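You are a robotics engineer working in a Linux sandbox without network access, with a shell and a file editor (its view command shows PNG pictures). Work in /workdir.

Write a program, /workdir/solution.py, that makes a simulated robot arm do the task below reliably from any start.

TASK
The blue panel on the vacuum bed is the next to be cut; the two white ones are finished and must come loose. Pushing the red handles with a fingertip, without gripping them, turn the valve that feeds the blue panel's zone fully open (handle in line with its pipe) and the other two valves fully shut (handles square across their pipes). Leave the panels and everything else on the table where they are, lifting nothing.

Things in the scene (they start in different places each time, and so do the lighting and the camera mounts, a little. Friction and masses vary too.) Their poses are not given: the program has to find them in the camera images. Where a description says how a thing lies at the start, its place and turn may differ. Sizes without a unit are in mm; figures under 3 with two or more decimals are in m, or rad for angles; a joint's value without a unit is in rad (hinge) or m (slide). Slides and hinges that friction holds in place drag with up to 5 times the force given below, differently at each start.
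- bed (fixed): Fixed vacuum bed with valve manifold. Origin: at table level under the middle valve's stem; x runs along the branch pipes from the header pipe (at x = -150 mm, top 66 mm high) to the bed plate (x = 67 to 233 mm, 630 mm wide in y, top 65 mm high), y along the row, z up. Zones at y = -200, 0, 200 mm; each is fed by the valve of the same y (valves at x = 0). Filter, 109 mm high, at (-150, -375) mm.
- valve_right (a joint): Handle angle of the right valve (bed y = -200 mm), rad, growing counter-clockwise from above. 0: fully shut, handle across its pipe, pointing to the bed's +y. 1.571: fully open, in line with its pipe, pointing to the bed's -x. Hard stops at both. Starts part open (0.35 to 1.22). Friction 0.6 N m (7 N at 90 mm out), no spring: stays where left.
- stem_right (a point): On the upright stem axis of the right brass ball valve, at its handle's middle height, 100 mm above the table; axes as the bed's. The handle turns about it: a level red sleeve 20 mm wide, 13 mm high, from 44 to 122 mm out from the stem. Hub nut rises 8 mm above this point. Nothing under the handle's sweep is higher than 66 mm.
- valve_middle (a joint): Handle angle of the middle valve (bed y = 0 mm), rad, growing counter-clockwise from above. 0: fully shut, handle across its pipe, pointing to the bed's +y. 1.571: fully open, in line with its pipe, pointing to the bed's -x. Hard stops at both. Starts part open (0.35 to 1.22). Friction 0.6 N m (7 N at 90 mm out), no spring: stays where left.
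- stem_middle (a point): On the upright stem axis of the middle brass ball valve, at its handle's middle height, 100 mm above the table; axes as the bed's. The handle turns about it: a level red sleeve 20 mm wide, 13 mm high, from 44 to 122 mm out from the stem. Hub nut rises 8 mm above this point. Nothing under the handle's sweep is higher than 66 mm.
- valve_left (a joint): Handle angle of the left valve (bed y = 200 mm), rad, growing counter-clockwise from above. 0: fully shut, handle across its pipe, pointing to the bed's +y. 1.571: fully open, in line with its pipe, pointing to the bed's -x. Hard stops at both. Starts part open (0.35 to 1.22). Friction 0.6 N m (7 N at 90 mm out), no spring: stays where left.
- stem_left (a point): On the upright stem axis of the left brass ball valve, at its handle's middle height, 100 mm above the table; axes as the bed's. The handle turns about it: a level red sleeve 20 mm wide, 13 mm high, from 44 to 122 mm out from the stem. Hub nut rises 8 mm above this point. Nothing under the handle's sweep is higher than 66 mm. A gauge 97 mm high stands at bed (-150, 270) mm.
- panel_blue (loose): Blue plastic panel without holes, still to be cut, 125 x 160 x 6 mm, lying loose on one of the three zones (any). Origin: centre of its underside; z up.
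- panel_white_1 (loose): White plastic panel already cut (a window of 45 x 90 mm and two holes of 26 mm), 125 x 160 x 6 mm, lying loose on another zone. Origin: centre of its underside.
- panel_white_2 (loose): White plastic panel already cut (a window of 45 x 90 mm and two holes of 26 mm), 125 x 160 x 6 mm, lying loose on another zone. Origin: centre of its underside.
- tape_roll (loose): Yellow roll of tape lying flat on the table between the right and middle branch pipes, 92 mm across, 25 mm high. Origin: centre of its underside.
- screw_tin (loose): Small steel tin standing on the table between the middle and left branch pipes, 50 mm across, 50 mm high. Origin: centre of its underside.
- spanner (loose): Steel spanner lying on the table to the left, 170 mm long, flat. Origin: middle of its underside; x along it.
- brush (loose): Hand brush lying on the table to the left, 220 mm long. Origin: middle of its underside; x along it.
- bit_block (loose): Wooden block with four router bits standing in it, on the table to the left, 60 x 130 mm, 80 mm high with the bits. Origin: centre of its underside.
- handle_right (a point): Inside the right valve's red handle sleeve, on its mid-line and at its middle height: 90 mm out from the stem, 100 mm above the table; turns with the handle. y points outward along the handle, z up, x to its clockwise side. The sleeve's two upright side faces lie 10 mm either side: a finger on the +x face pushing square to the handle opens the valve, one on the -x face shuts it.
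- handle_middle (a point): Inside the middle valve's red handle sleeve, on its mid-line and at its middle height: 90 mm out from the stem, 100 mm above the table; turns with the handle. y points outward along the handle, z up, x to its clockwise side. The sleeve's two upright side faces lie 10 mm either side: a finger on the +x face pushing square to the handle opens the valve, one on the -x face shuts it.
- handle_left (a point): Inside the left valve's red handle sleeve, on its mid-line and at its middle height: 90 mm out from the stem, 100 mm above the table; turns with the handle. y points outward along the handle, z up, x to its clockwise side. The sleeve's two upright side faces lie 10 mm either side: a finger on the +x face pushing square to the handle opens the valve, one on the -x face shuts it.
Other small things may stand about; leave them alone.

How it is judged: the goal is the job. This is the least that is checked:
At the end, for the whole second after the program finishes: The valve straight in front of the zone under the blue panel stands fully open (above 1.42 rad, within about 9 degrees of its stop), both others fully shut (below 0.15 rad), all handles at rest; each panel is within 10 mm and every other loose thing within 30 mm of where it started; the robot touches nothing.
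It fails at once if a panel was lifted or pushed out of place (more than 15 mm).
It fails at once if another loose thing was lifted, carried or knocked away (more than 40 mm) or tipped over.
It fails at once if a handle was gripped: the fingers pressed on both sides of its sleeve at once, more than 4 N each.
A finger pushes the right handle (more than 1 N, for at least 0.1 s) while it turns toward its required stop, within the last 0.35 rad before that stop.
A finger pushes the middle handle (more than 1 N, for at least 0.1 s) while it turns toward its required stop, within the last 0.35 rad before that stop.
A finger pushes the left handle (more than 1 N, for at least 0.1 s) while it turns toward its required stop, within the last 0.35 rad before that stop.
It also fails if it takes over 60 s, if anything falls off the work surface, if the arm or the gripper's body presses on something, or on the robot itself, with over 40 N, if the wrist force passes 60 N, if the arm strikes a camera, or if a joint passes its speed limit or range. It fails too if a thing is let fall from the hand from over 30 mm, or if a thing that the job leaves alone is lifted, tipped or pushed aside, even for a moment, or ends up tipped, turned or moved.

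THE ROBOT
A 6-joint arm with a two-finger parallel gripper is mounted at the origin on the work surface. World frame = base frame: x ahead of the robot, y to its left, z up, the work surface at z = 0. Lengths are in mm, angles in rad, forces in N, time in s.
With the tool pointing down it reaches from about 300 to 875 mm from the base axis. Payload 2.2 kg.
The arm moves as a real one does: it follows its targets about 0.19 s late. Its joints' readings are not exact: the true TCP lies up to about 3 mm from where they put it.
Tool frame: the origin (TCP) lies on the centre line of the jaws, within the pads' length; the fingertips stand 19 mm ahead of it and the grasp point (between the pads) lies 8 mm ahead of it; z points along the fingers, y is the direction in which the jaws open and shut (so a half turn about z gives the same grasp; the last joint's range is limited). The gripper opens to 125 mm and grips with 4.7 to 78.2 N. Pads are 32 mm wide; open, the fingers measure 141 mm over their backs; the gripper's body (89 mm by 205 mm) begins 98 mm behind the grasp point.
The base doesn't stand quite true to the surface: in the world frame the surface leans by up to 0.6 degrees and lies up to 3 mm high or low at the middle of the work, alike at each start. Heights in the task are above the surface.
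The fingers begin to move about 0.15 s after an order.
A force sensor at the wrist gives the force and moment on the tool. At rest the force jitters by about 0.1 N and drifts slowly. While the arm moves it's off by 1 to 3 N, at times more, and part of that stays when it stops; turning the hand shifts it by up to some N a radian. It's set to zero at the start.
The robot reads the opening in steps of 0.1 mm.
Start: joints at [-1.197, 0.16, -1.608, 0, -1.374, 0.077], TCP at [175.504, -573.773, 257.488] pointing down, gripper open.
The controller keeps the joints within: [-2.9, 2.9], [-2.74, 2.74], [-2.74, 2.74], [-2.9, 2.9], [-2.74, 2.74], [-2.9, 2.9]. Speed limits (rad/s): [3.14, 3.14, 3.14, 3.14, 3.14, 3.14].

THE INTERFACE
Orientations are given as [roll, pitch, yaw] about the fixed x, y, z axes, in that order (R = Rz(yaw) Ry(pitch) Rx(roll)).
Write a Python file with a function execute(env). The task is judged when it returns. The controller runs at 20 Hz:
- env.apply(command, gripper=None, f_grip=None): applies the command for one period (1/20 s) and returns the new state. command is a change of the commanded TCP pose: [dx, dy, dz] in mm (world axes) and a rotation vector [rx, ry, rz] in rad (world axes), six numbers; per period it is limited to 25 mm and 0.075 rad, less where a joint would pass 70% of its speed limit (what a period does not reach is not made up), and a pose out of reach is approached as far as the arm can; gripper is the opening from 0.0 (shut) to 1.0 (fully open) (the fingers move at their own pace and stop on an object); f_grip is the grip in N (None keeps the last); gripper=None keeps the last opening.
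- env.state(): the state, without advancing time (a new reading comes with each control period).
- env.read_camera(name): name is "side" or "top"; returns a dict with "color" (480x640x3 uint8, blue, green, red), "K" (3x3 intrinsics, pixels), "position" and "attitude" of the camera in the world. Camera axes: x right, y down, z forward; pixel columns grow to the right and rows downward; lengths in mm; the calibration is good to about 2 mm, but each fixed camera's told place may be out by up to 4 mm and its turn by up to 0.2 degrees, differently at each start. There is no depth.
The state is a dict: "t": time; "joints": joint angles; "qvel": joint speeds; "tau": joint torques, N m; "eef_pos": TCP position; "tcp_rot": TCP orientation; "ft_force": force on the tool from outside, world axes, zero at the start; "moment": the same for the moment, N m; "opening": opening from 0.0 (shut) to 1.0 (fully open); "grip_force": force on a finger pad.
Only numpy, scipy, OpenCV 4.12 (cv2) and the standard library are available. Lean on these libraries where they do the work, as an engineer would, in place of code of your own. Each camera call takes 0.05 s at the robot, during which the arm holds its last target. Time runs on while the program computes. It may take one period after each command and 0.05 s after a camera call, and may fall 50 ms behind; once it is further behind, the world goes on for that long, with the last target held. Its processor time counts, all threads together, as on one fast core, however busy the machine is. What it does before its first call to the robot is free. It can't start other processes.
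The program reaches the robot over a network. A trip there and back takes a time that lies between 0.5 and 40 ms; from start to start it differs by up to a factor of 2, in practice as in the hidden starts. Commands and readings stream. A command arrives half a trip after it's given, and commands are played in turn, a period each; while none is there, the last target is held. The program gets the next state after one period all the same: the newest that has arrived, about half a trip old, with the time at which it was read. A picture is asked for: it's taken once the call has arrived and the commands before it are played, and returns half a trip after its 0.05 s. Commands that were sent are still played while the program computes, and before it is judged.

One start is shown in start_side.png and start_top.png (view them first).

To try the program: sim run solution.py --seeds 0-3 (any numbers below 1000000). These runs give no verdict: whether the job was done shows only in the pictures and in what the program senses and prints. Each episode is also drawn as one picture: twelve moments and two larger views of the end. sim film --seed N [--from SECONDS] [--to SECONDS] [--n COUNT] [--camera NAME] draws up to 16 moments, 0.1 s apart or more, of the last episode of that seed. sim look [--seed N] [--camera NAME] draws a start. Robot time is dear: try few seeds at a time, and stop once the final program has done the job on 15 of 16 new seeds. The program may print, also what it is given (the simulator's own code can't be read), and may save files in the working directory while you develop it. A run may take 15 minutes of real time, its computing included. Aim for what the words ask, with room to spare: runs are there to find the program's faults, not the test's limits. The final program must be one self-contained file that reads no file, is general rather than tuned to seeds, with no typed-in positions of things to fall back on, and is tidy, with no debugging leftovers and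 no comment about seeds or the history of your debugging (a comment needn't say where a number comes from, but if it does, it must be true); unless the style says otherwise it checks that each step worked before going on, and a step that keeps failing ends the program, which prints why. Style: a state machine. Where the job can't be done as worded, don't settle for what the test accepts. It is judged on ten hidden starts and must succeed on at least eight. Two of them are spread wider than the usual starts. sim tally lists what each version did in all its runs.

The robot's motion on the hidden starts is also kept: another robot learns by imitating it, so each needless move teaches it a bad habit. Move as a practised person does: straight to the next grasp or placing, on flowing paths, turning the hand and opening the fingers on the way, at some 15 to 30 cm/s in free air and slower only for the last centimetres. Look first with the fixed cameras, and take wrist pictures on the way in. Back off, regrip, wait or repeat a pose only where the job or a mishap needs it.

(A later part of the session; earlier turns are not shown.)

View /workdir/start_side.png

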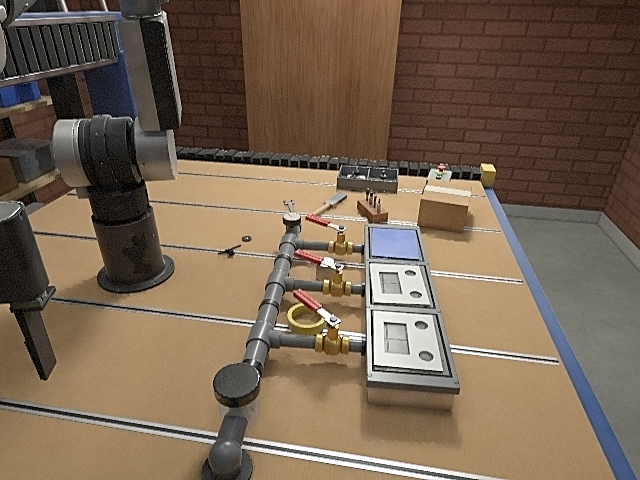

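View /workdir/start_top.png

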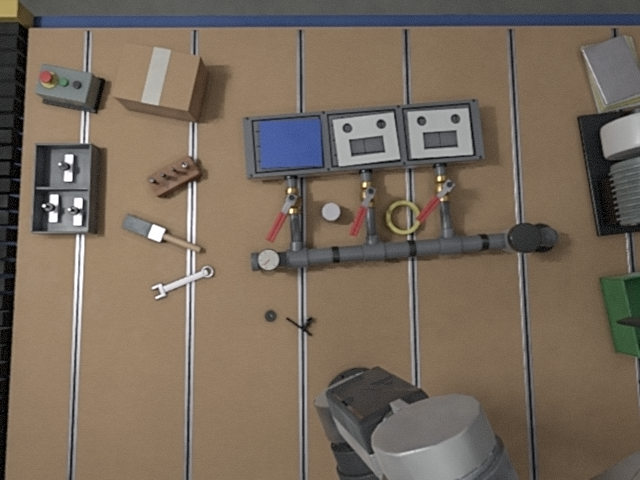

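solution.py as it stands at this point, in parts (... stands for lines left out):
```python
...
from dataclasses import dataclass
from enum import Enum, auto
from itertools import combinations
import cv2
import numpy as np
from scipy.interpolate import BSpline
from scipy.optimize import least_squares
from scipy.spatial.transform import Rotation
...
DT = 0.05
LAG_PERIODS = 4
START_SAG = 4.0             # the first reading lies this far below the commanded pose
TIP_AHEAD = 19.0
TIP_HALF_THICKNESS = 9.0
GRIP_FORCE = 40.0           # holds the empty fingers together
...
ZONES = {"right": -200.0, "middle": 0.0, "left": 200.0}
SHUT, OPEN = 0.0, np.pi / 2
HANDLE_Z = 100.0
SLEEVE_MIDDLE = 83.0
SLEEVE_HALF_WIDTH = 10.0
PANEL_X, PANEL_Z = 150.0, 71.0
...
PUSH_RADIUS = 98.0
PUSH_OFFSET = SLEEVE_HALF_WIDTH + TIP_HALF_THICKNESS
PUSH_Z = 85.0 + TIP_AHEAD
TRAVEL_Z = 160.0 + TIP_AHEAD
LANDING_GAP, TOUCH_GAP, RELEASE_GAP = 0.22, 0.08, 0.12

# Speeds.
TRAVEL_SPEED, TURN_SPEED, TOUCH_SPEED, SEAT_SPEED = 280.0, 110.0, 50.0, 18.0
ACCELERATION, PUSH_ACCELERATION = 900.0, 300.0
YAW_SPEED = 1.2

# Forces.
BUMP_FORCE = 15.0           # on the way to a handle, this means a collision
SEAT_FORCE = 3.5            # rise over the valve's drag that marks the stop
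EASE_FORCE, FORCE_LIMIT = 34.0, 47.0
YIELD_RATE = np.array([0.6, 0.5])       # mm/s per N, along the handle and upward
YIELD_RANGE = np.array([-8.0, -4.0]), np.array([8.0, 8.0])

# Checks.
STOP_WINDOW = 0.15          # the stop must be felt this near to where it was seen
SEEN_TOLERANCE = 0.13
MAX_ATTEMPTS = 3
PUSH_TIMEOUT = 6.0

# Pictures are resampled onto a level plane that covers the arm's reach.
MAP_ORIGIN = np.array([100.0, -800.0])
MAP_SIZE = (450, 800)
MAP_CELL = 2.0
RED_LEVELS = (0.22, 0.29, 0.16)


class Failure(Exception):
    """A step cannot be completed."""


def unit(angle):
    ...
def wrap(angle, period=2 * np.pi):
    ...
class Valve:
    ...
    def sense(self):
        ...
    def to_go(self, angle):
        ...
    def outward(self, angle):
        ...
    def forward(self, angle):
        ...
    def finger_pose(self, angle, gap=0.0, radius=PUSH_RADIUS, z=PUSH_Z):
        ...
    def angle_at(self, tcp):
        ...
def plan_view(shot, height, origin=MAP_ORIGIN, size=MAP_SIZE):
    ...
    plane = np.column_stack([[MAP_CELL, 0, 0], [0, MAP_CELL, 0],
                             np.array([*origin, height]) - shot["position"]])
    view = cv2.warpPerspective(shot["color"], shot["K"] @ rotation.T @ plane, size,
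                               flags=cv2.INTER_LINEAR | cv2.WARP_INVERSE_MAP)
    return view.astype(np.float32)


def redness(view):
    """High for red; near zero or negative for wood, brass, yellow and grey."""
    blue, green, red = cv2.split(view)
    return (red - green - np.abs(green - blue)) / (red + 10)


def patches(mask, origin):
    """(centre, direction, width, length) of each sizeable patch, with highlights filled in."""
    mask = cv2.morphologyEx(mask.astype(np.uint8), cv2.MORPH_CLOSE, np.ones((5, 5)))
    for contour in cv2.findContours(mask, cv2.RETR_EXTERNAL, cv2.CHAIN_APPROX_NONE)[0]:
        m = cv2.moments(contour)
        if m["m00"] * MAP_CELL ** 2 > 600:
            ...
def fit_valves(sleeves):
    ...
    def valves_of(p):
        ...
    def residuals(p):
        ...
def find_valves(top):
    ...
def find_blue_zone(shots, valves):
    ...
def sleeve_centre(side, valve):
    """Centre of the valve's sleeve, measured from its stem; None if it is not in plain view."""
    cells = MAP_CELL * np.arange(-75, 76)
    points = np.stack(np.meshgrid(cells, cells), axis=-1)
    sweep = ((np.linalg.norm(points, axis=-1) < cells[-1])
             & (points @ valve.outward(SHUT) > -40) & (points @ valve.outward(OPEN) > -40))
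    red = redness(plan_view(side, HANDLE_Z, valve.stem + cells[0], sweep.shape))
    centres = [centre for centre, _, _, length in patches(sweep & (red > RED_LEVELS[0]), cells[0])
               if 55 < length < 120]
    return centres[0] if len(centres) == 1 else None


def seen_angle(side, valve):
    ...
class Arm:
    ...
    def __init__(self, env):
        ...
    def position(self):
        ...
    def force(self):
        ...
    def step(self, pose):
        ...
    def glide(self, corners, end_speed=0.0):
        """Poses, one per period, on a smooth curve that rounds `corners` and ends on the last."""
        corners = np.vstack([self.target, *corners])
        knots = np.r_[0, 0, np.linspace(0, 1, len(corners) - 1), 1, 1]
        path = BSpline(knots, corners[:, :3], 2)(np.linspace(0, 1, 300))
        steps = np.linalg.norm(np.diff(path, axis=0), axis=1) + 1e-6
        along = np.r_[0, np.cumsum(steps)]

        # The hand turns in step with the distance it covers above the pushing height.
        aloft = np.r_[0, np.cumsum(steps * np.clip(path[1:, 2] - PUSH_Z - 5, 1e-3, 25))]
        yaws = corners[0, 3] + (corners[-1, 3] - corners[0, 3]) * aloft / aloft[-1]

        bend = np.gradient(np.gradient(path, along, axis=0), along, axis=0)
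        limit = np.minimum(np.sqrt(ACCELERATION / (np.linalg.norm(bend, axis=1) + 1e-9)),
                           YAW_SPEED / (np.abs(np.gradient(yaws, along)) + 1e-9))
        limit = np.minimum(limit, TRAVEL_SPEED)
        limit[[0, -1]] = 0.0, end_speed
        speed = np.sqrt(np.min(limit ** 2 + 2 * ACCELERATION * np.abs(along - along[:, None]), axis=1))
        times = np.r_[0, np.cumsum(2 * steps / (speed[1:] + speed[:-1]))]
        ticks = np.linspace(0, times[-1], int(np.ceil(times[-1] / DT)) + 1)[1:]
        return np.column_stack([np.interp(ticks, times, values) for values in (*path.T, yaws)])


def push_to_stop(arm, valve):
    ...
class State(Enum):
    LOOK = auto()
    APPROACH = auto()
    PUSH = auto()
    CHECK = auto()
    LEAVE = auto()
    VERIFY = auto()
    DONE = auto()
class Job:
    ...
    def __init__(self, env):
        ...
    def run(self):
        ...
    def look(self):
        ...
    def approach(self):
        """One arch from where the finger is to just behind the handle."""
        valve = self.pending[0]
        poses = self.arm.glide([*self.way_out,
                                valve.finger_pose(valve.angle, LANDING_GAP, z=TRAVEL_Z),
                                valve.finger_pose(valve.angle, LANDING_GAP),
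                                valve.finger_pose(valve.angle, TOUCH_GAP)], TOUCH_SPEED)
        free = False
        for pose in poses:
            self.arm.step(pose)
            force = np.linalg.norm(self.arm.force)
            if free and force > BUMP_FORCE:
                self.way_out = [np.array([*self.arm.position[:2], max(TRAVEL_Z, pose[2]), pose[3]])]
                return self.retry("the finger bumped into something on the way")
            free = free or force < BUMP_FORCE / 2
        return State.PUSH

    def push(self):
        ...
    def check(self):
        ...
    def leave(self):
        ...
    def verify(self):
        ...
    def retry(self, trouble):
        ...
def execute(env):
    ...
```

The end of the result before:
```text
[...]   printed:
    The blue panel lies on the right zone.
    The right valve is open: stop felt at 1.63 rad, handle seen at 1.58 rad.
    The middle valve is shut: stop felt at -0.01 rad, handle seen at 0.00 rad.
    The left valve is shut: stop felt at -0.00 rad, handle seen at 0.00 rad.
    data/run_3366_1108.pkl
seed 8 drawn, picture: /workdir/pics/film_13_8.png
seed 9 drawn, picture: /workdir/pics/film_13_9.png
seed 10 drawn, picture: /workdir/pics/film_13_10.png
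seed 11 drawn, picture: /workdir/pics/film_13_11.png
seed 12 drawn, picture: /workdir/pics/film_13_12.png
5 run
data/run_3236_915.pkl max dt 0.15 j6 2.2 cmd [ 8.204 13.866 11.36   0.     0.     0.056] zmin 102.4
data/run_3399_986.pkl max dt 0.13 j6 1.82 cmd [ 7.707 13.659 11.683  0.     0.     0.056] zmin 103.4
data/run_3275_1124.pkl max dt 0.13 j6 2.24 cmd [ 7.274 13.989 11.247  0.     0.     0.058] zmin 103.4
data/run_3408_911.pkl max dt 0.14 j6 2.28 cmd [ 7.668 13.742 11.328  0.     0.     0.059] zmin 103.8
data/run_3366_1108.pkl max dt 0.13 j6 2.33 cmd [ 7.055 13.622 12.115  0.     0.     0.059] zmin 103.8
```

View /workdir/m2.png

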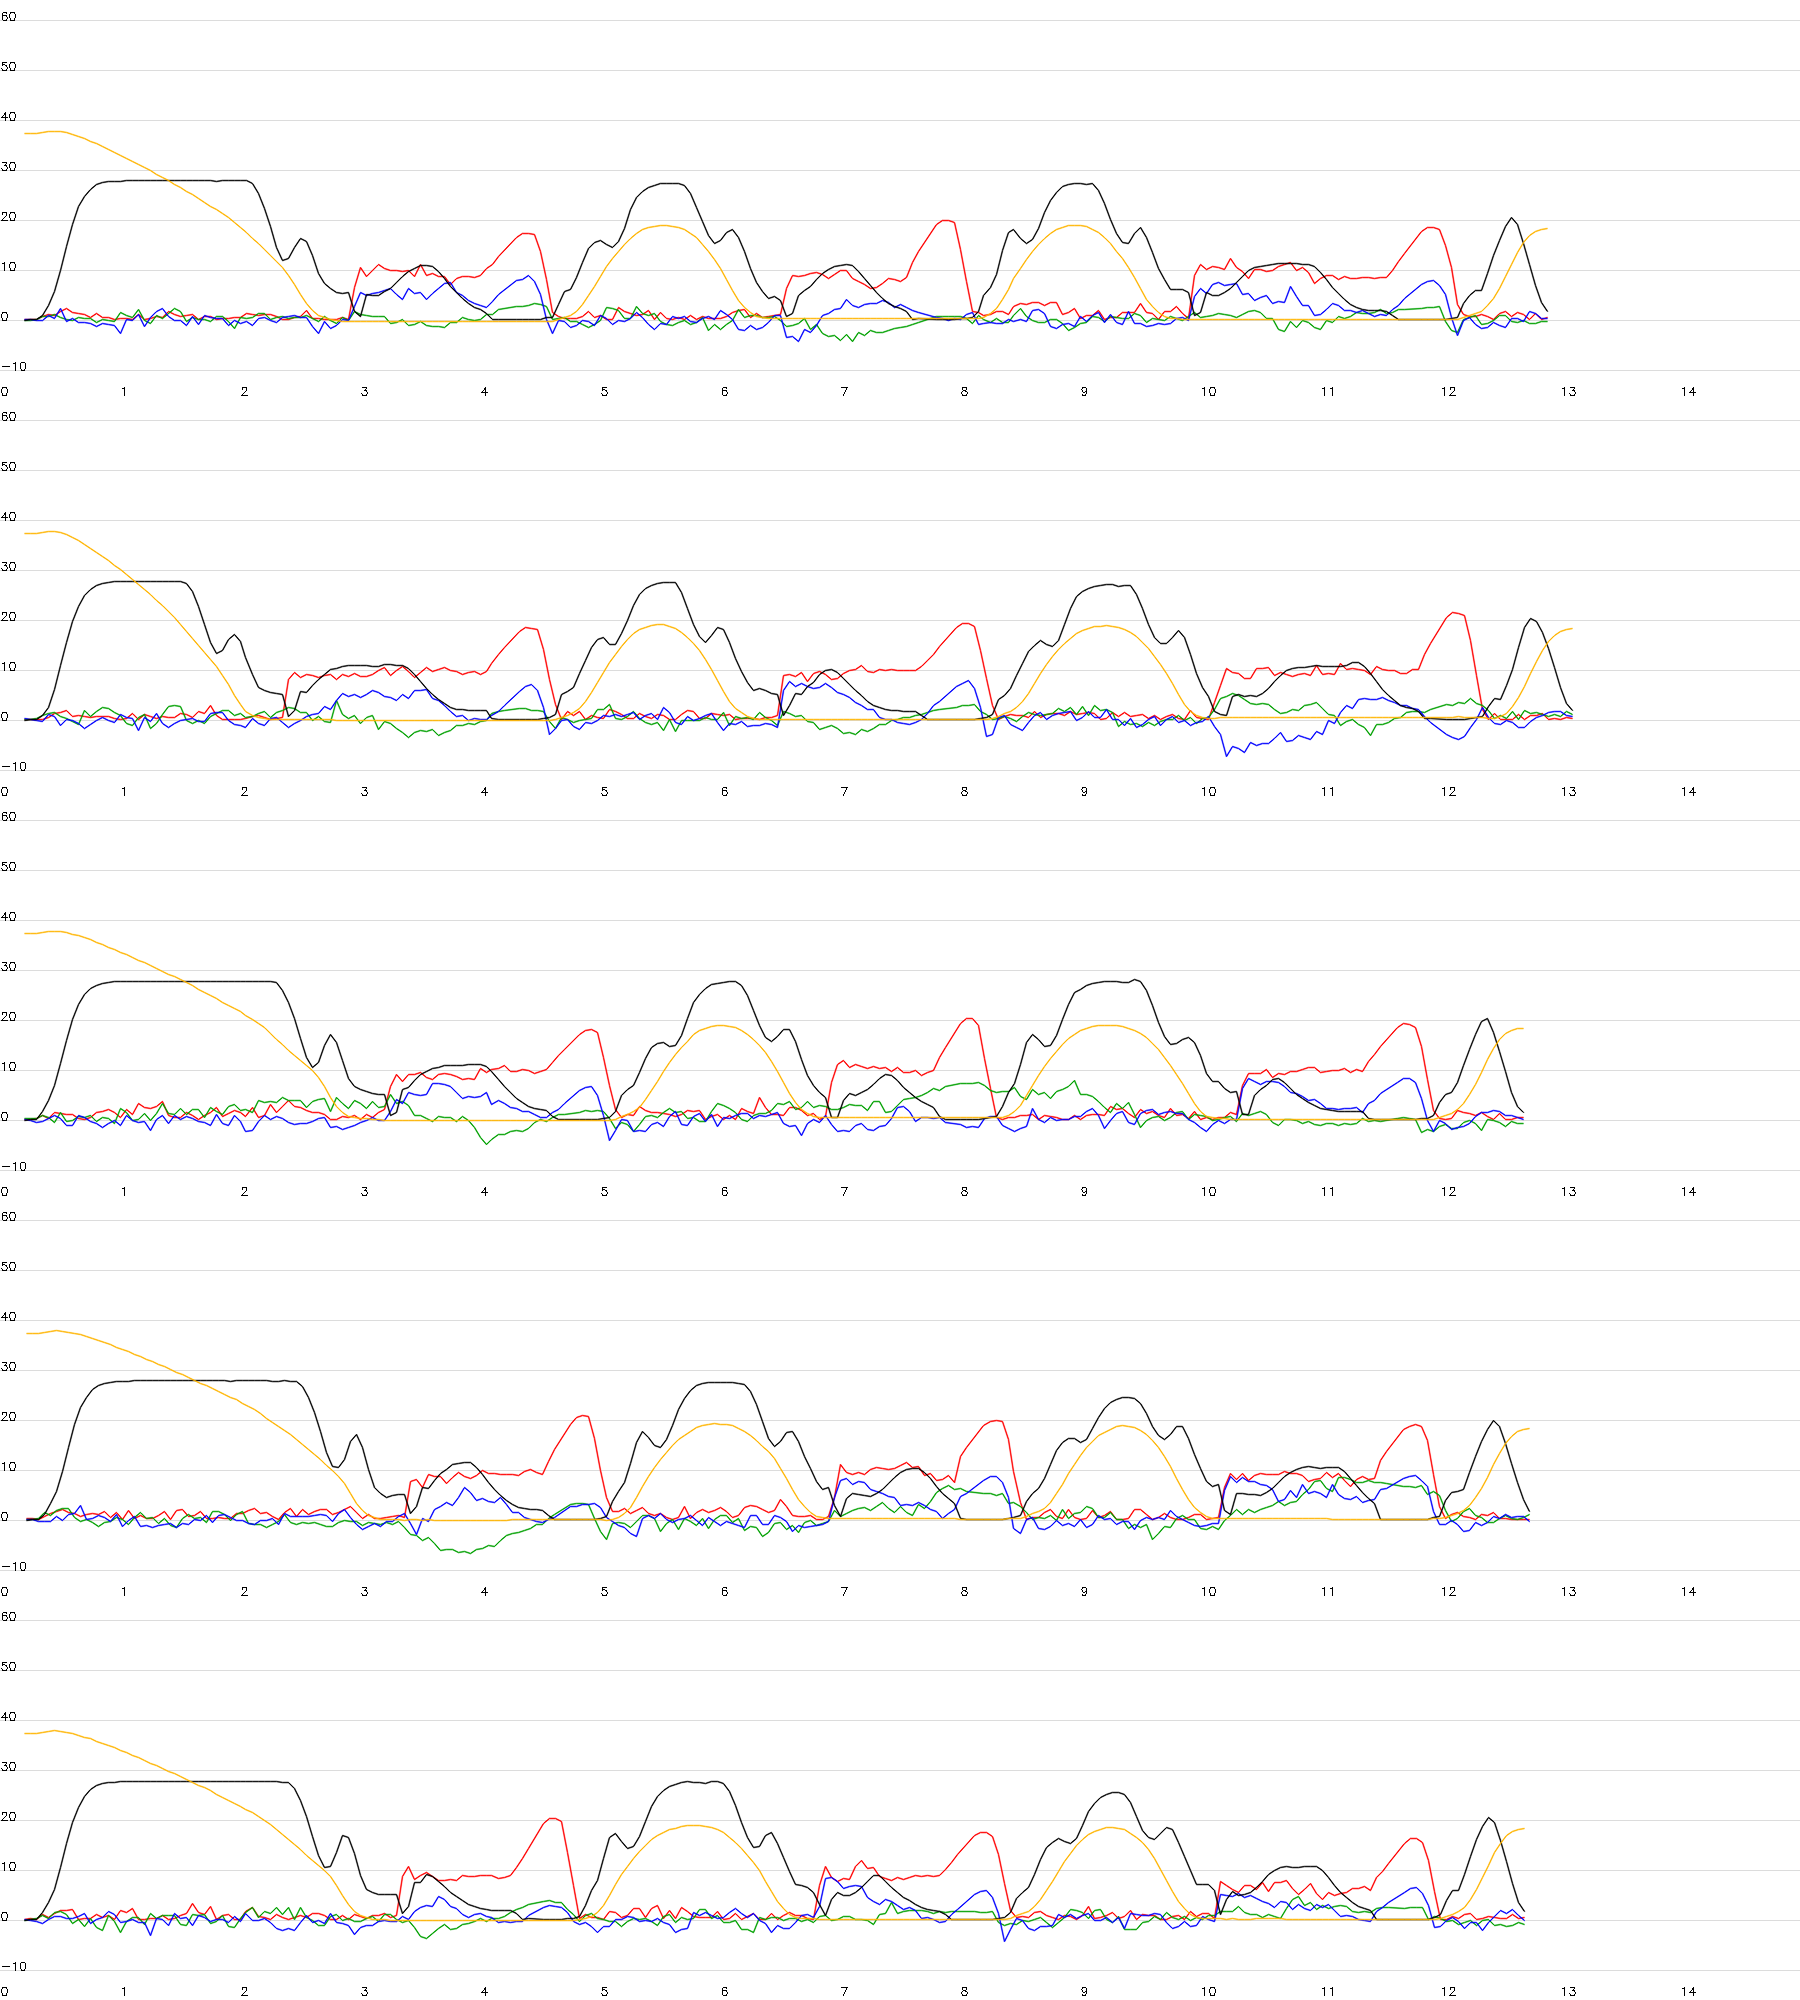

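```bash
cd /workdir; sed -i 's/^BUMP_FORCE = 15.0/BUMP_FORCE = 20.0/' solution.py
cat > st.py <<'E'
import pickle,glob,numpy as np,cv2,solution as S
rng=np.random.default_rng(0);n=bad=wrong=nos=0;err=[];se=[]
for f in glob.glob('data/run_*'):
    d=pickle.load(open(f,'rb'));top,side,last=d['shots'][0][2],d['shots'][1][2],[s for i,k,s in d['shots'] if k=='side'][-1]
    V=S.find_valves(top);b=S.find_blue_zone([top,side],V).name
    for k in range(30):
        g=rng.uniform(.5,1.5)*rng.uniform(.88,1.12,3);o=rng.uniform(-10,20)
        A=lambda s:dict(s,color=np.clip(s['color']*g+o+rng.normal(0,4,s['color'].shape),0,255).astype(np.uint8))
        t,s,l=A(top),A(side),A(last);W=S.find_valves(t);n+=1
        if not W: bad+=1;print('none',g.round(2),round(o));continue
        B=S.find_blue_zone([t,s],W);wrong+=B is None or B.name!=b;B.goal=S.OPEN
        for v,w in zip(V,W):
            err.append([np.linalg.norm(v.stem-w.stem),abs(v.angle-w.angle)])
            c=S.sleeve_centre(s,w)
            if c is not None: w.side_bias=c-83*w.outward(w.angle)
            a=S.seen_angle(l,w)
            if a is None: nos+=1
            else: se.append(w.to_go(a))
print(n,bad,wrong,nos,np.max(err,0),np.percentile(se,[0,1,50,99,100]))
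E
python3 st.py
cat solution.py - > inj.py <<'E'

_look=Job.look
def look(self):
    r=_look(self); v=self.valves[0]; v.angle+=v.sense*0.85; return r
Job.look=look
_f=Arm.force.fget
_ap=Job.approach
def ap(self):
    v=self.pending[0]
    self.arm.fake=self.arm.state['t']+1.2 if v.name=='middle' and not v.attempts else -9
    return _ap(self)
Job.approach=ap
Arm.force=property(lambda s:_f(s)+(np.array([0,0,25]) if abs(s.state['t']-s.fake)<.05 else 0))
E
sim run inj.py --seeds 0
```

```text
none [1.04 0.87 1.07] 13
none [0.7  0.59 0.72] 5
none [0.64 0.8  0.63] 4
none [1.19 0.99 1.1 ] -10
none [0.6  0.55 0.65] 5
none [0.98 0.88 1.03] 4
none [0.78 0.71 0.78] -10
none [1.21 1.43 1.15] 0
none [0.68 0.64 0.75] -7
none [0.73 0.74 0.87] -7
none [0.8  0.71 0.76] -7
none [1.07 0.89 0.99] -4
none [1.5  1.25 1.46] 3
none [0.97 0.83 0.93] -4
none [0.61 0.7  0.56] -3
none [1.16 1.03 1.19] -7
270 16 0 109 [7.97712688 0.06100894] [-0.24615021 -0.12913725 -0.02643482  0.09021967  1.07497727]
seed 0: stopped at 10.30 s: the program stopped with an error, or used up its computing time (10.3 s)
  peaks (forces smoothed over 0.04 s; joint_speed as a share of its limit): {'wrist_N': 19.36, 'joint_speed': 0.45}
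  printed:
    Traceback (most recent call last):
      File "/workdir/inj.py", line 433, in execute
        Job(env).run()
        ~~~~~~~~~~~~^^
      File "/workdir/inj.py", line 336, in run
        state = steps[state]()
      File "/workdir/inj.py", line 444, in ap
        return _ap(self)
      File "/workdir/inj.py", line 372, in approach
        return self.retry("the finger bumped into something on the way")
               ~~~~~~~~~~^^^^^^^^^^^^^^^^^^^^^^^^^^^^^^^^^^^^^^^^^^^^^^^
      File "/workdir/inj.py", line 424, in retry
        self.leave()
        ~~~~~~~~~~^^
      File "/workdir/inj.py", line 399, in leave
        poses = self.arm.glide(self.way_out)
      File "/workdir/inj.py", line 245, in glide
        path = BSpline(knots, corners[:, :3], 2)(np.linspace(0, 1, 300))
               ~~~~~~~^^^^^^^^^^^^^^^^^^^^^^^^^^
    ValueError: Need at least 6 knots for degree 2
    The blue panel lies on the middle zone.
    Trying the right valve again: the finger met no stop.
    Trying the middle valve again: the finger bumped into something on the way.
seed 0 drawn, picture: /workdir/pics/film_14_0.png
1 run
```

```bash
cd /workdir; python3 - <<'E'
s=open('solution.py').read()
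tail=open('inj.py').read()[len(s):]
def r(a,b):
    global s
    assert s.count(a)==1,a
    s=s.replace(a,b)
r("""        knots = np.r_[0, 0, np.linspace(0, 1, len(corners) - 1), 1, 1]
        path = BSpline(knots, corners[:, :3], 2)""","""        degree = min(2, len(corners) - 1)
        knots = np.pad(np.linspace(0, 1, len(corners) - degree + 1), degree, mode="edge")
        path = BSpline(knots, corners[:, :3], degree)""")
r('''def redness(view):
    """High for red; near zero or negative for wood, brass, yellow and grey."""
    blue, green, red = cv2.split(view)
    return (red - green - np.abs(green - blue)) / (red + 10)
''','''def redness(view):
    """High for red, low for wood, brass, yellow and grey; zero for the table in any light."""
    blue, green, red = cv2.split(view)
    score = (red - green - np.abs(green - blue)) / (red + 10)
    warm = red > 1.2 * blue
    return score - (np.median(score[warm]) if warm.any() else 0.0)
''')
r("RED_LEVELS = (0.22, 0.29, 0.16)","RED_LEVELS = (0.19, 0.26, 0.13)")
r('''    centres = [centre for centre, _, _, length in patches(sweep & (red > RED_LEVELS[0]), cells[0])
               if 55 < length < 120]''','''    centres = [centre for centre, _, width, length in patches(sweep & (red > RED_LEVELS[0]), cells[0])
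               if width < 55 < length < 120 and abs(np.linalg.norm(centre) - SLEEVE_MIDDLE) < 25]''')
r("max(TRAVEL_Z, pose[2])","max(TRAVEL_Z, pose[2] + 20)")
open('solution.py','w').write(s);open('inj.py','w').write(s+tail)
E
python3 st.py; sim run inj.py --seeds 0
for s in $(seq 100 129); do sim look --seed $s --camera top >/dev/null; done
cat > lk.py <<'E'
import pickle,glob,numpy as np,cv2,solution as S
top=pickle.load(open('data/00fcc8.pkl','rb'))['top'][0];R=[]
for f in glob.glob('pics/look_*'):
    t=dict(top,color=cv2.imread(f));V=S.find_valves(t)
    if not V or not S.find_blue_zone([t],V): print('FAIL',f);continue
    R.append([*V[1].stem,V[1].bed_yaw,*[v.angle for v in V]])
print(len(R),np.min(R,0).round(2),np.max(R,0).round(2))
E
python3 lk.py
```

```text
270 0 0 44 [10.71708512  0.06353124] [-0.21583238 -0.11720594 -0.02797697  0.05225606  0.09814221]
seed 0: ran (19.87 s)
  peaks (forces smoothed over 0.04 s; joint_speed as a share of its limit): {'wrist_N': 21.76, 'joint_speed': 0.45}
  printed:
    The blue panel lies on the middle zone.
    Trying the right valve again: the finger met no stop.
    Trying the middle valve again: the finger bumped into something on the way.
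    The right valve is shut: stop felt at -0.00 rad, handle seen at -0.07 rad.
    The middle valve is open: stop felt at 1.58 rad, handle seen at 1.56 rad.
    The left valve is shut: stop felt at -0.01 rad, handle seen at -0.12 rad.
seed 0 drawn, picture: /workdir/pics/film_15_0.png
1 run
39 [ 4.5356e+02 -1.5662e+02 -1.4000e-01  4.1000e-01  3.5000e-01  3.6000e-01] [5.7722e+02 9.1670e+01 1.7000e-01 1.2200e+00 1.2200e+00 1.0700e+00]
```

```bash
cd /workdir; cat > st2.py <<'E'
import pickle,glob,numpy as np,cv2,solution as S
D=[pickle.load(open(f,'rb')) for f in glob.glob('data/run_*')]
L0=S.RED_LEVELS
for lv in (.13,.16,.19,.22,.26,.3):
    se=[];te=[]
    for d in D:
        top,side,last=d['shots'][0][2],d['shots'][1][2],[s for i,k,s in d['shots'] if k=='side'][-1]
        S.RED_LEVELS=L0;V=S.find_valves(top);S.find_blue_zone([top],V).goal=S.OPEN
        S.RED_LEVELS=(lv,);W=S.find_valves(top);te.append(max(np.linalg.norm(v.stem-w.stem) for v,w in zip(V,W)) if W else np.nan)
        for w in V:
            c=S.sleeve_centre(side,w)
            if c is not None: w.side_bias=c-83*w.outward(w.angle)
            a=S.seen_angle(last,w);se.append(np.nan if a is None else w.to_go(a))
    print(lv,np.round(te,1),np.isnan(se).sum(),np.nanpercentile(se,[0,10,50,90,100]).round(3))
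E
python3 st2.py; sed -i 's/np.max(err,0)/np.percentile(err,[50,95,99,100],axis=0).round(2).T/' st.py; python3 st.py
```

```text
0.13 [1.  0.  0.4 0.5 0.3 0.7 0.7 0.  1.3] 0 [-0.183 -0.056 -0.031 -0.004  0.012]
0.16 [1.1 0.4 0.5 0.4 0.5 0.9 0.5 0.2 1. ] 0 [-0.093 -0.055 -0.031 -0.004  0.003]
0.19 [0.9 0.4 0.  0.  0.  0.2 0.3 0.4 0.9] 0 [-0.076 -0.066 -0.031  0.     0.017]
0.22 [0.5 0.7 0.5 0.6 0.3 0.5 0.5 0.4 0.6] 0 [-0.068 -0.052 -0.027  0.     0.022]
0.26 [0.  0.6 0.3 0.3 0.6 0.  0.  0.5 0. ] 1 [-0.079 -0.047 -0.023  0.011  0.026]
0.3 [0.6 0.5 0.5 0.7 1.  0.7 0.1 0.4 0.8] 5 [-0.053 -0.046 -0.015  0.008  0.041]
270 0 0 44 [[1.190e+00 3.850e+00 5.330e+00 1.072e+01]
 [1.000e-02 3.000e-02 5.000e-02 6.000e-02]] [-0.21583238 -0.11720594 -0.02797697  0.05225606  0.09814221]
```

```bash
cd /workdir; sed -i 's/^RED_LEVELS = .*/RED_LEVELS = (0.21, 0.27, 0.14)/' solution.py; python3 st.py; sim run solution.py --seeds 5000-5007
```

```text
none [1.04 0.87 1.07] 13
none [0.93 0.75 0.76] 20
270 2 0 42 [[1.11 3.86 5.39 7.32]
 [0.01 0.03 0.05 0.07]] [-0.17029049 -0.10136598 -0.02691164  0.05263377  0.10378024]
seed 5000: ran (13.12 s)
  peaks (forces smoothed over 0.04 s; joint_speed as a share of its limit): {'wrist_N': 25.07, 'joint_speed': 0.52}
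  printed:
    The blue panel lies on the right zone.
    The right valve is open: stop felt at 1.57 rad, handle seen at 1.60 rad.
    The middle valve is shut: stop felt at 0.06 rad, handle seen at -0.03 rad.
    The left valve is shut: stop felt at 0.05 rad, handle seen at -0.03 rad.
seed 5001: ran (14.55 s)
  peaks (forces smoothed over 0.04 s; joint_speed as a share of its limit): {'wrist_N': 21.14, 'joint_speed': 0.43}
  printed:
    The blue panel lies on the right zone.
    The right valve is open: stop felt at 1.59 rad, handle seen at 1.60 rad.
    The middle valve is shut: stop felt at 0.00 rad, handle seen at -0.01 rad.
    The left valve is shut: stop felt at -0.01 rad, handle seen at 0.01 rad.
seed 5002: ran (14.42 s)
  peaks (forces smoothed over 0.04 s; joint_speed as a share of its limit): {'wrist_N': 20.31, 'joint_speed': 0.52}
  printed:
    The blue panel lies on the right zone.
    The right valve is open: stop felt at 1.62 rad, handle seen at 1.64 rad.
    The middle valve is shut: stop felt at 0.01 rad, handle seen at -0.04 rad.
    The left valve is shut: stop felt at 0.00 rad, handle seen at -0.03 rad.
seed 5003: ran (13.55 s)
  peaks (forces smoothed over 0.04 s; joint_speed as a share of its limit): {'wrist_N': 22.17, 'joint_speed': 0.44}
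  printed:
    The blue panel lies on the right zone.
    The right valve is open: stop felt at 1.58 rad, handle seen at 1.62 rad.
    The middle valve is shut: stop felt at 0.04 rad, handle seen at -0.03 rad.
    The left valve is shut: stop felt at 0.02 rad, handle seen at -0.04 rad.
seed 5004: ran (14.75 s)
  peaks (forces smoothed over 0.04 s; joint_speed as a share of its limit): {'wrist_N': 22.17, 'joint_speed': 0.42}
  printed:
    The blue panel lies on the middle zone.
    The right valve is shut: stop felt at -0.02 rad, handle seen at -0.05 rad.
    The middle valve is open: stop felt at 1.59 rad, handle seen at 1.56 rad.
    The left valve is shut: stop felt at -0.06 rad, handle seen at -0.04 rad.
seed 5005: ran (13.87 s)
  peaks (forces smoothed over 0.04 s; joint_speed as a share of its limit): {'wrist_N': 20.83, 'joint_speed': 0.38}
  printed:
    The blue panel lies on the left zone.
    The right valve is shut: stop felt at -0.02 rad, handle seen at -0.07 rad.
    The middle valve is shut: stop felt at -0.03 rad, handle seen at -0.03 rad.
    The left valve is open: stop felt at 1.52 rad, handle not in plain view.
seed 5006: ran (15.02 s)
  peaks (forces smoothed over 0.04 s; joint_speed as a share of its limit): {'wrist_N': 21.87, 'joint_speed': 0.43}
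  printed:
    The blue panel lies on the middle zone.
    The right valve is shut: stop felt at -0.04 rad, handle seen at -0.05 rad.
    The middle valve is open: stop felt at 1.59 rad, handle seen at 1.57 rad.
    The left valve is shut: stop felt at -0.01 rad, handle seen at -0.04 rad.
seed 5007: ran (13.46 s)
  peaks (forces smoothed over 0.04 s; joint_speed as a share of its limit): {'wrist_N': 25.98, 'joint_speed': 0.41}
  printed:
    The blue panel lies on the left zone.
    The right valve is shut: stop felt at 0.00 rad, handle seen at -0.04 rad.
    The middle valve is shut: stop felt at -0.01 rad, handle seen at -0.08 rad.
    The left valve is open: stop felt at 1.55 rad, handle seen at 1.56 rad.
seed 5000 drawn, picture: /workdir/pics/film_23_5000.png
seed 5001 drawn, picture: /workdir/pics/film_23_5001.png
seed 5002 drawn, picture: /workdir/pics/film_23_5002.png
seed 5003 drawn, picture: /workdir/pics/film_23_5003.png
seed 5004 drawn, picture: /workdir/pics/film_23_5004.png
seed 5005 drawn, picture: /workdir/pics/film_23_5005.png
seed 5006 drawn, picture: /workdir/pics/film_23_5006.png
seed 5007 drawn, picture: /workdir/pics/film_23_5007.png
8 run
```

```bash
cd /workdir; sim run solution.py --seeds 5008-5015 | grep -v drawn; sim tally; python3 - <<'E'
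import cv2,glob,numpy as np
I=[]
for s in range(5000,5016):
    im=cv2.imread(glob.glob(f'pics/film_*_{s}.png')[0])[720:1000,80:540].copy();cv2.putText(im,str(s),(380,270),0,.7,(0,255,255),2);I.append(im)
cv2.imwrite('m1.png',np.vstack([np.hstack(I[i:i+4]) for i in range(0,16,4)]))
E
```

View /workdir/m1.png

View /workdir/pics/film_23_5005.png

```text
seed 5008: ran (14.62 s)
  peaks (forces smoothed over 0.04 s; joint_speed as a share of its limit): {'wrist_N': 21.31, 'joint_speed': 0.4}
  printed:
    The blue panel lies on the right zone.
    The right valve is open: stop felt at 1.58 rad, handle seen at 1.61 rad.
    The middle valve is shut: stop felt at -0.03 rad, handle seen at -0.01 rad.
    The left valve is shut: stop felt at -0.04 rad, handle seen at 0.01 rad.
seed 5009: ran (12.7 s)
  peaks (forces smoothed over 0.04 s; joint_speed as a share of its limit): {'wrist_N': 21.23, 'joint_speed': 0.39}
  printed:
    The blue panel lies on the left zone.
    The right valve is shut: stop felt at 0.03 rad, handle seen at -0.08 rad.
    The middle valve is shut: stop felt at 0.00 rad, handle seen at -0.04 rad.
    The left valve is open: stop felt at 1.56 rad, handle seen at 1.52 rad.
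seed 5010: ran (13.7 s)
  peaks (forces smoothed over 0.04 s; joint_speed as a share of its limit): {'wrist_N': 25.89, 'joint_speed': 0.38}
  printed:
    The blue panel lies on the right zone.
    The right valve is open: stop felt at 1.55 rad, handle seen at 1.62 rad.
    The middle valve is shut: stop felt at 0.02 rad, handle seen at -0.02 rad.
    The left valve is shut: stop felt at 0.01 rad, handle seen at -0.03 rad.
seed 5011: ran (14.1 s)
  peaks (forces smoothed over 0.04 s; joint_speed as a share of its limit): {'wrist_N': 22.81, 'joint_speed': 0.43}
  printed:
    The blue panel lies on the middle zone.
    The right valve is shut: stop felt at 0.04 rad, handle seen at -0.06 rad.
    The middle valve is open: stop felt at 1.60 rad, handle seen at 1.57 rad.
    The left valve is shut: stop felt at 0.03 rad, handle seen at -0.01 rad.
seed 5012: ran (13.8 s)
  peaks (forces smoothed over 0.04 s; joint_speed as a share of its limit): {'wrist_N': 21.52, 'joint_speed': 0.47}
  printed:
    The blue panel lies on the middle zone.
    The right valve is shut: stop felt at -0.00 rad, handle seen at -0.04 rad.
    The middle valve is open: stop felt at 1.59 rad, handle seen at 1.56 rad.
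    The left valve is shut: stop felt at -0.03 rad, handle seen at 0.01 rad.
seed 5013: ran (13.58 s)
  peaks (forces smoothed over 0.04 s; joint_speed as a share of its limit): {'wrist_N': 22.3, 'joint_speed': 0.38}
  printed:
    The blue panel lies on the middle zone.
    The right valve is shut: stop felt at 0.03 rad, handle seen at -0.04 rad.
    The middle valve is open: stop felt at 1.56 rad, handle seen at 1.57 rad.
    The left valve is shut: stop felt at 0.04 rad, handle seen at -0.01 rad.
seed 5014: ran (14.07 s)
  peaks (forces smoothed over 0.04 s; joint_speed as a share of its limit): {'wrist_N': 31.13, 'joint_speed': 0.51}
  printed:
    The blue panel lies on the right zone.
    The right valve is open: stop felt at 1.51 rad, handle seen at 1.65 rad.
    The middle valve is shut: stop felt at -0.01 rad, handle seen at -0.04 rad.
    The left valve is shut: stop felt at -0.03 rad, handle seen at -0.03 rad.
seed 5015: ran (14.17 s)
  peaks (forces smoothed over 0.04 s; joint_speed as a share of its limit): {'wrist_N': 20.67, 'joint_speed': 0.47}
  printed:
    The blue panel lies on the right zone.
    The right valve is open: stop felt at 1.58 rad, handle seen at 1.60 rad.
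    The middle valve is shut: stop felt at 0.04 rad, handle seen at -0.03 rad.
    The left valve is shut: stop felt at 0.01 rad, handle seen at -0.05 rad.
8 run
version 1, cap.py: 4 runs, on seeds 0-3; peak wrist force 0 N, highest fall 0 mm, largest shift of a thing to be left alone 0 mm
version 2, dbg.py: 1 runs, on seeds 0; peak wrist force 39 N, highest fall 0 mm, largest shift of a thing to be left alone 0 mm
version 3, dbg.py: 3 runs, on seeds 1-3; peak wrist force 37 N, highest fall 0 mm, largest shift of a thing to be left alone 0 mm
version 4, dbg.py: 5 runs, on seeds 8-12; peak wrist force 22 N, highest fall 0 mm, largest shift of a thing to be left alone 0 mm
version 5, inj.py: 1 runs, on seeds 0; peak wrist force 19 N, highest fall 0 mm, largest shift of a thing to be left alone 0 mm
version 6, inj.py: 1 runs, on seeds 0; peak wrist force 22 N, highest fall 0 mm, largest shift of a thing to be left alone 0 mm
version 7, solution.py as it stands: 16 runs, on seeds 5000-5015; peak wrist force 31 N, highest fall 0 mm, largest shift of a thing to be left alone 0 mm
```

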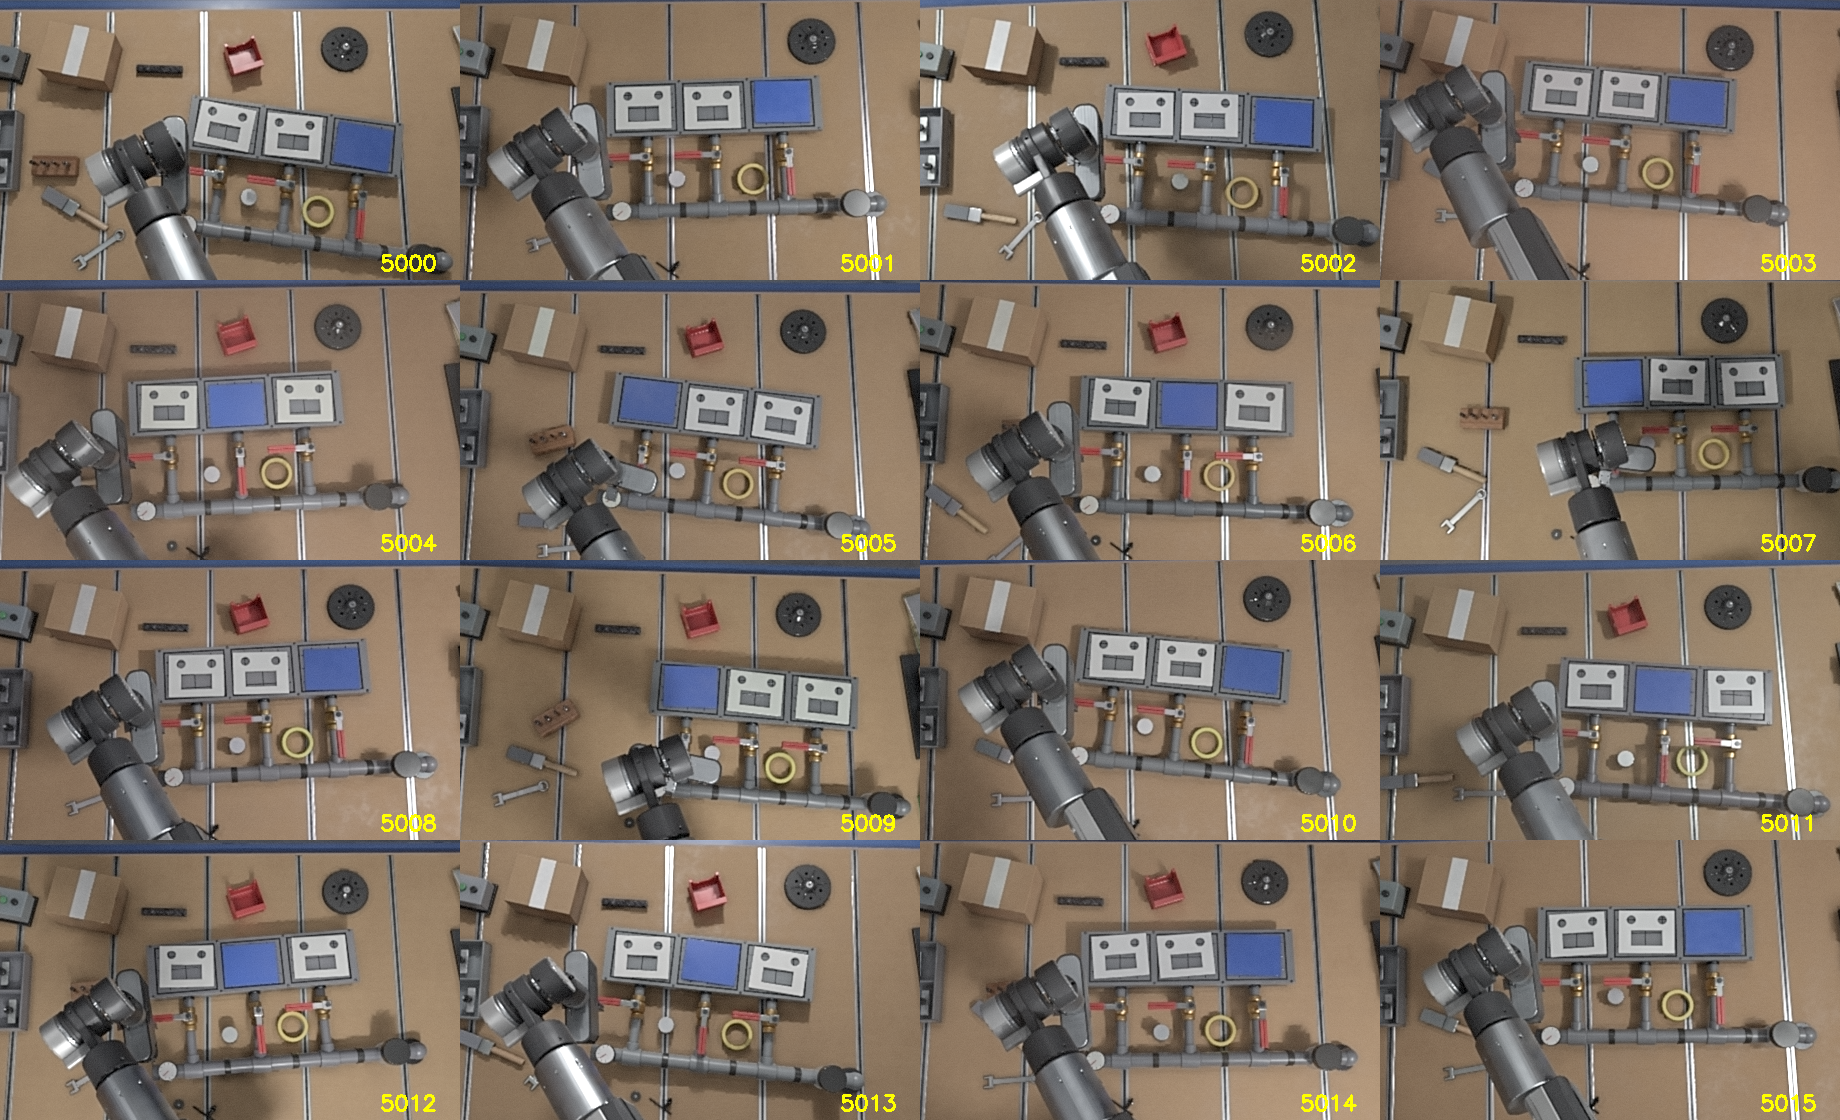

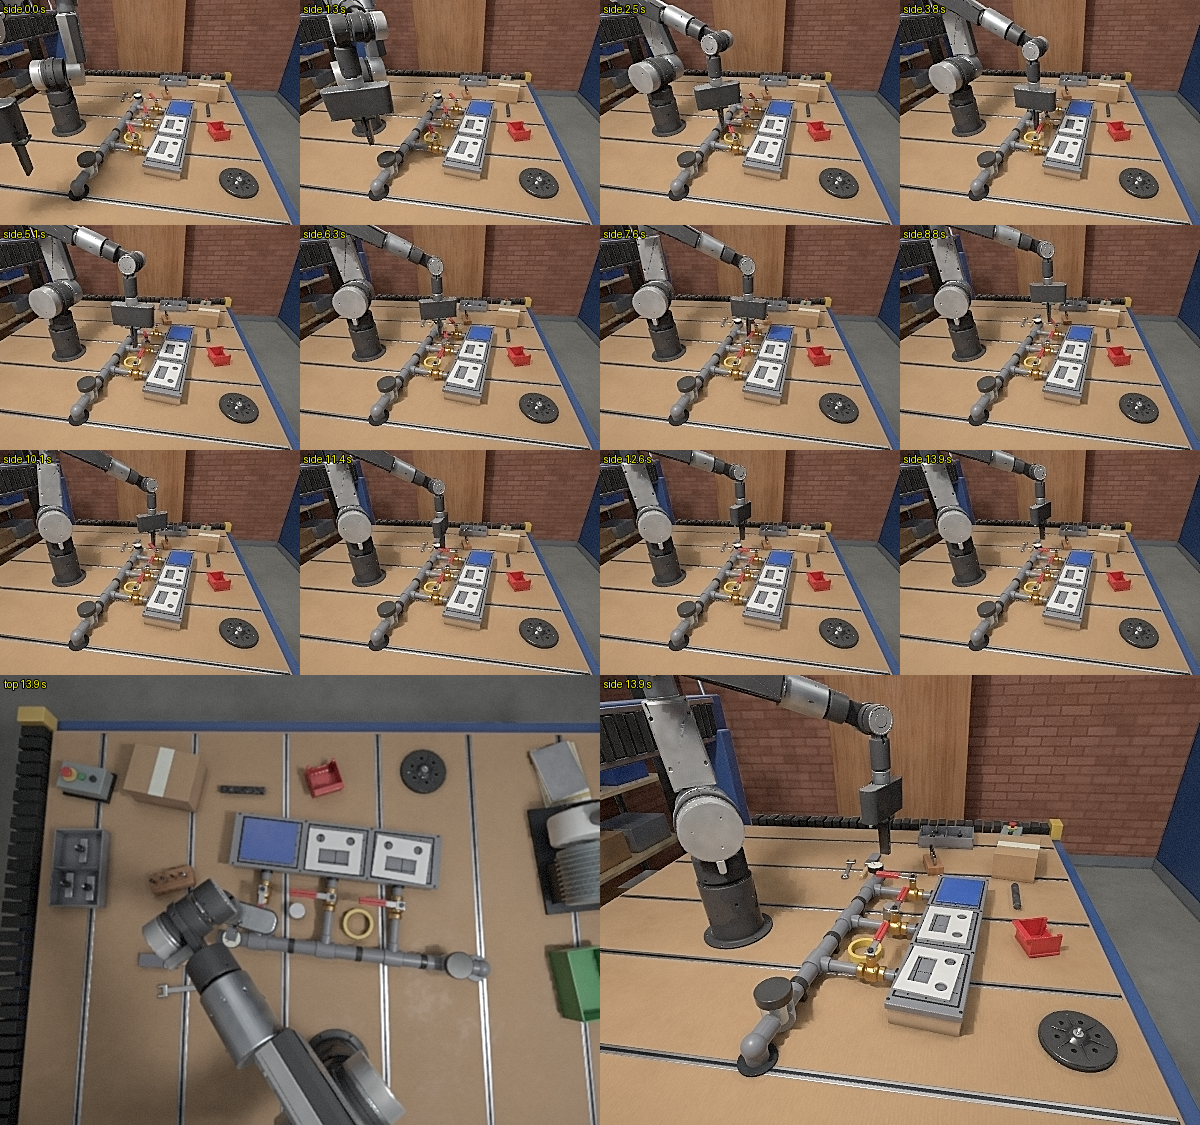

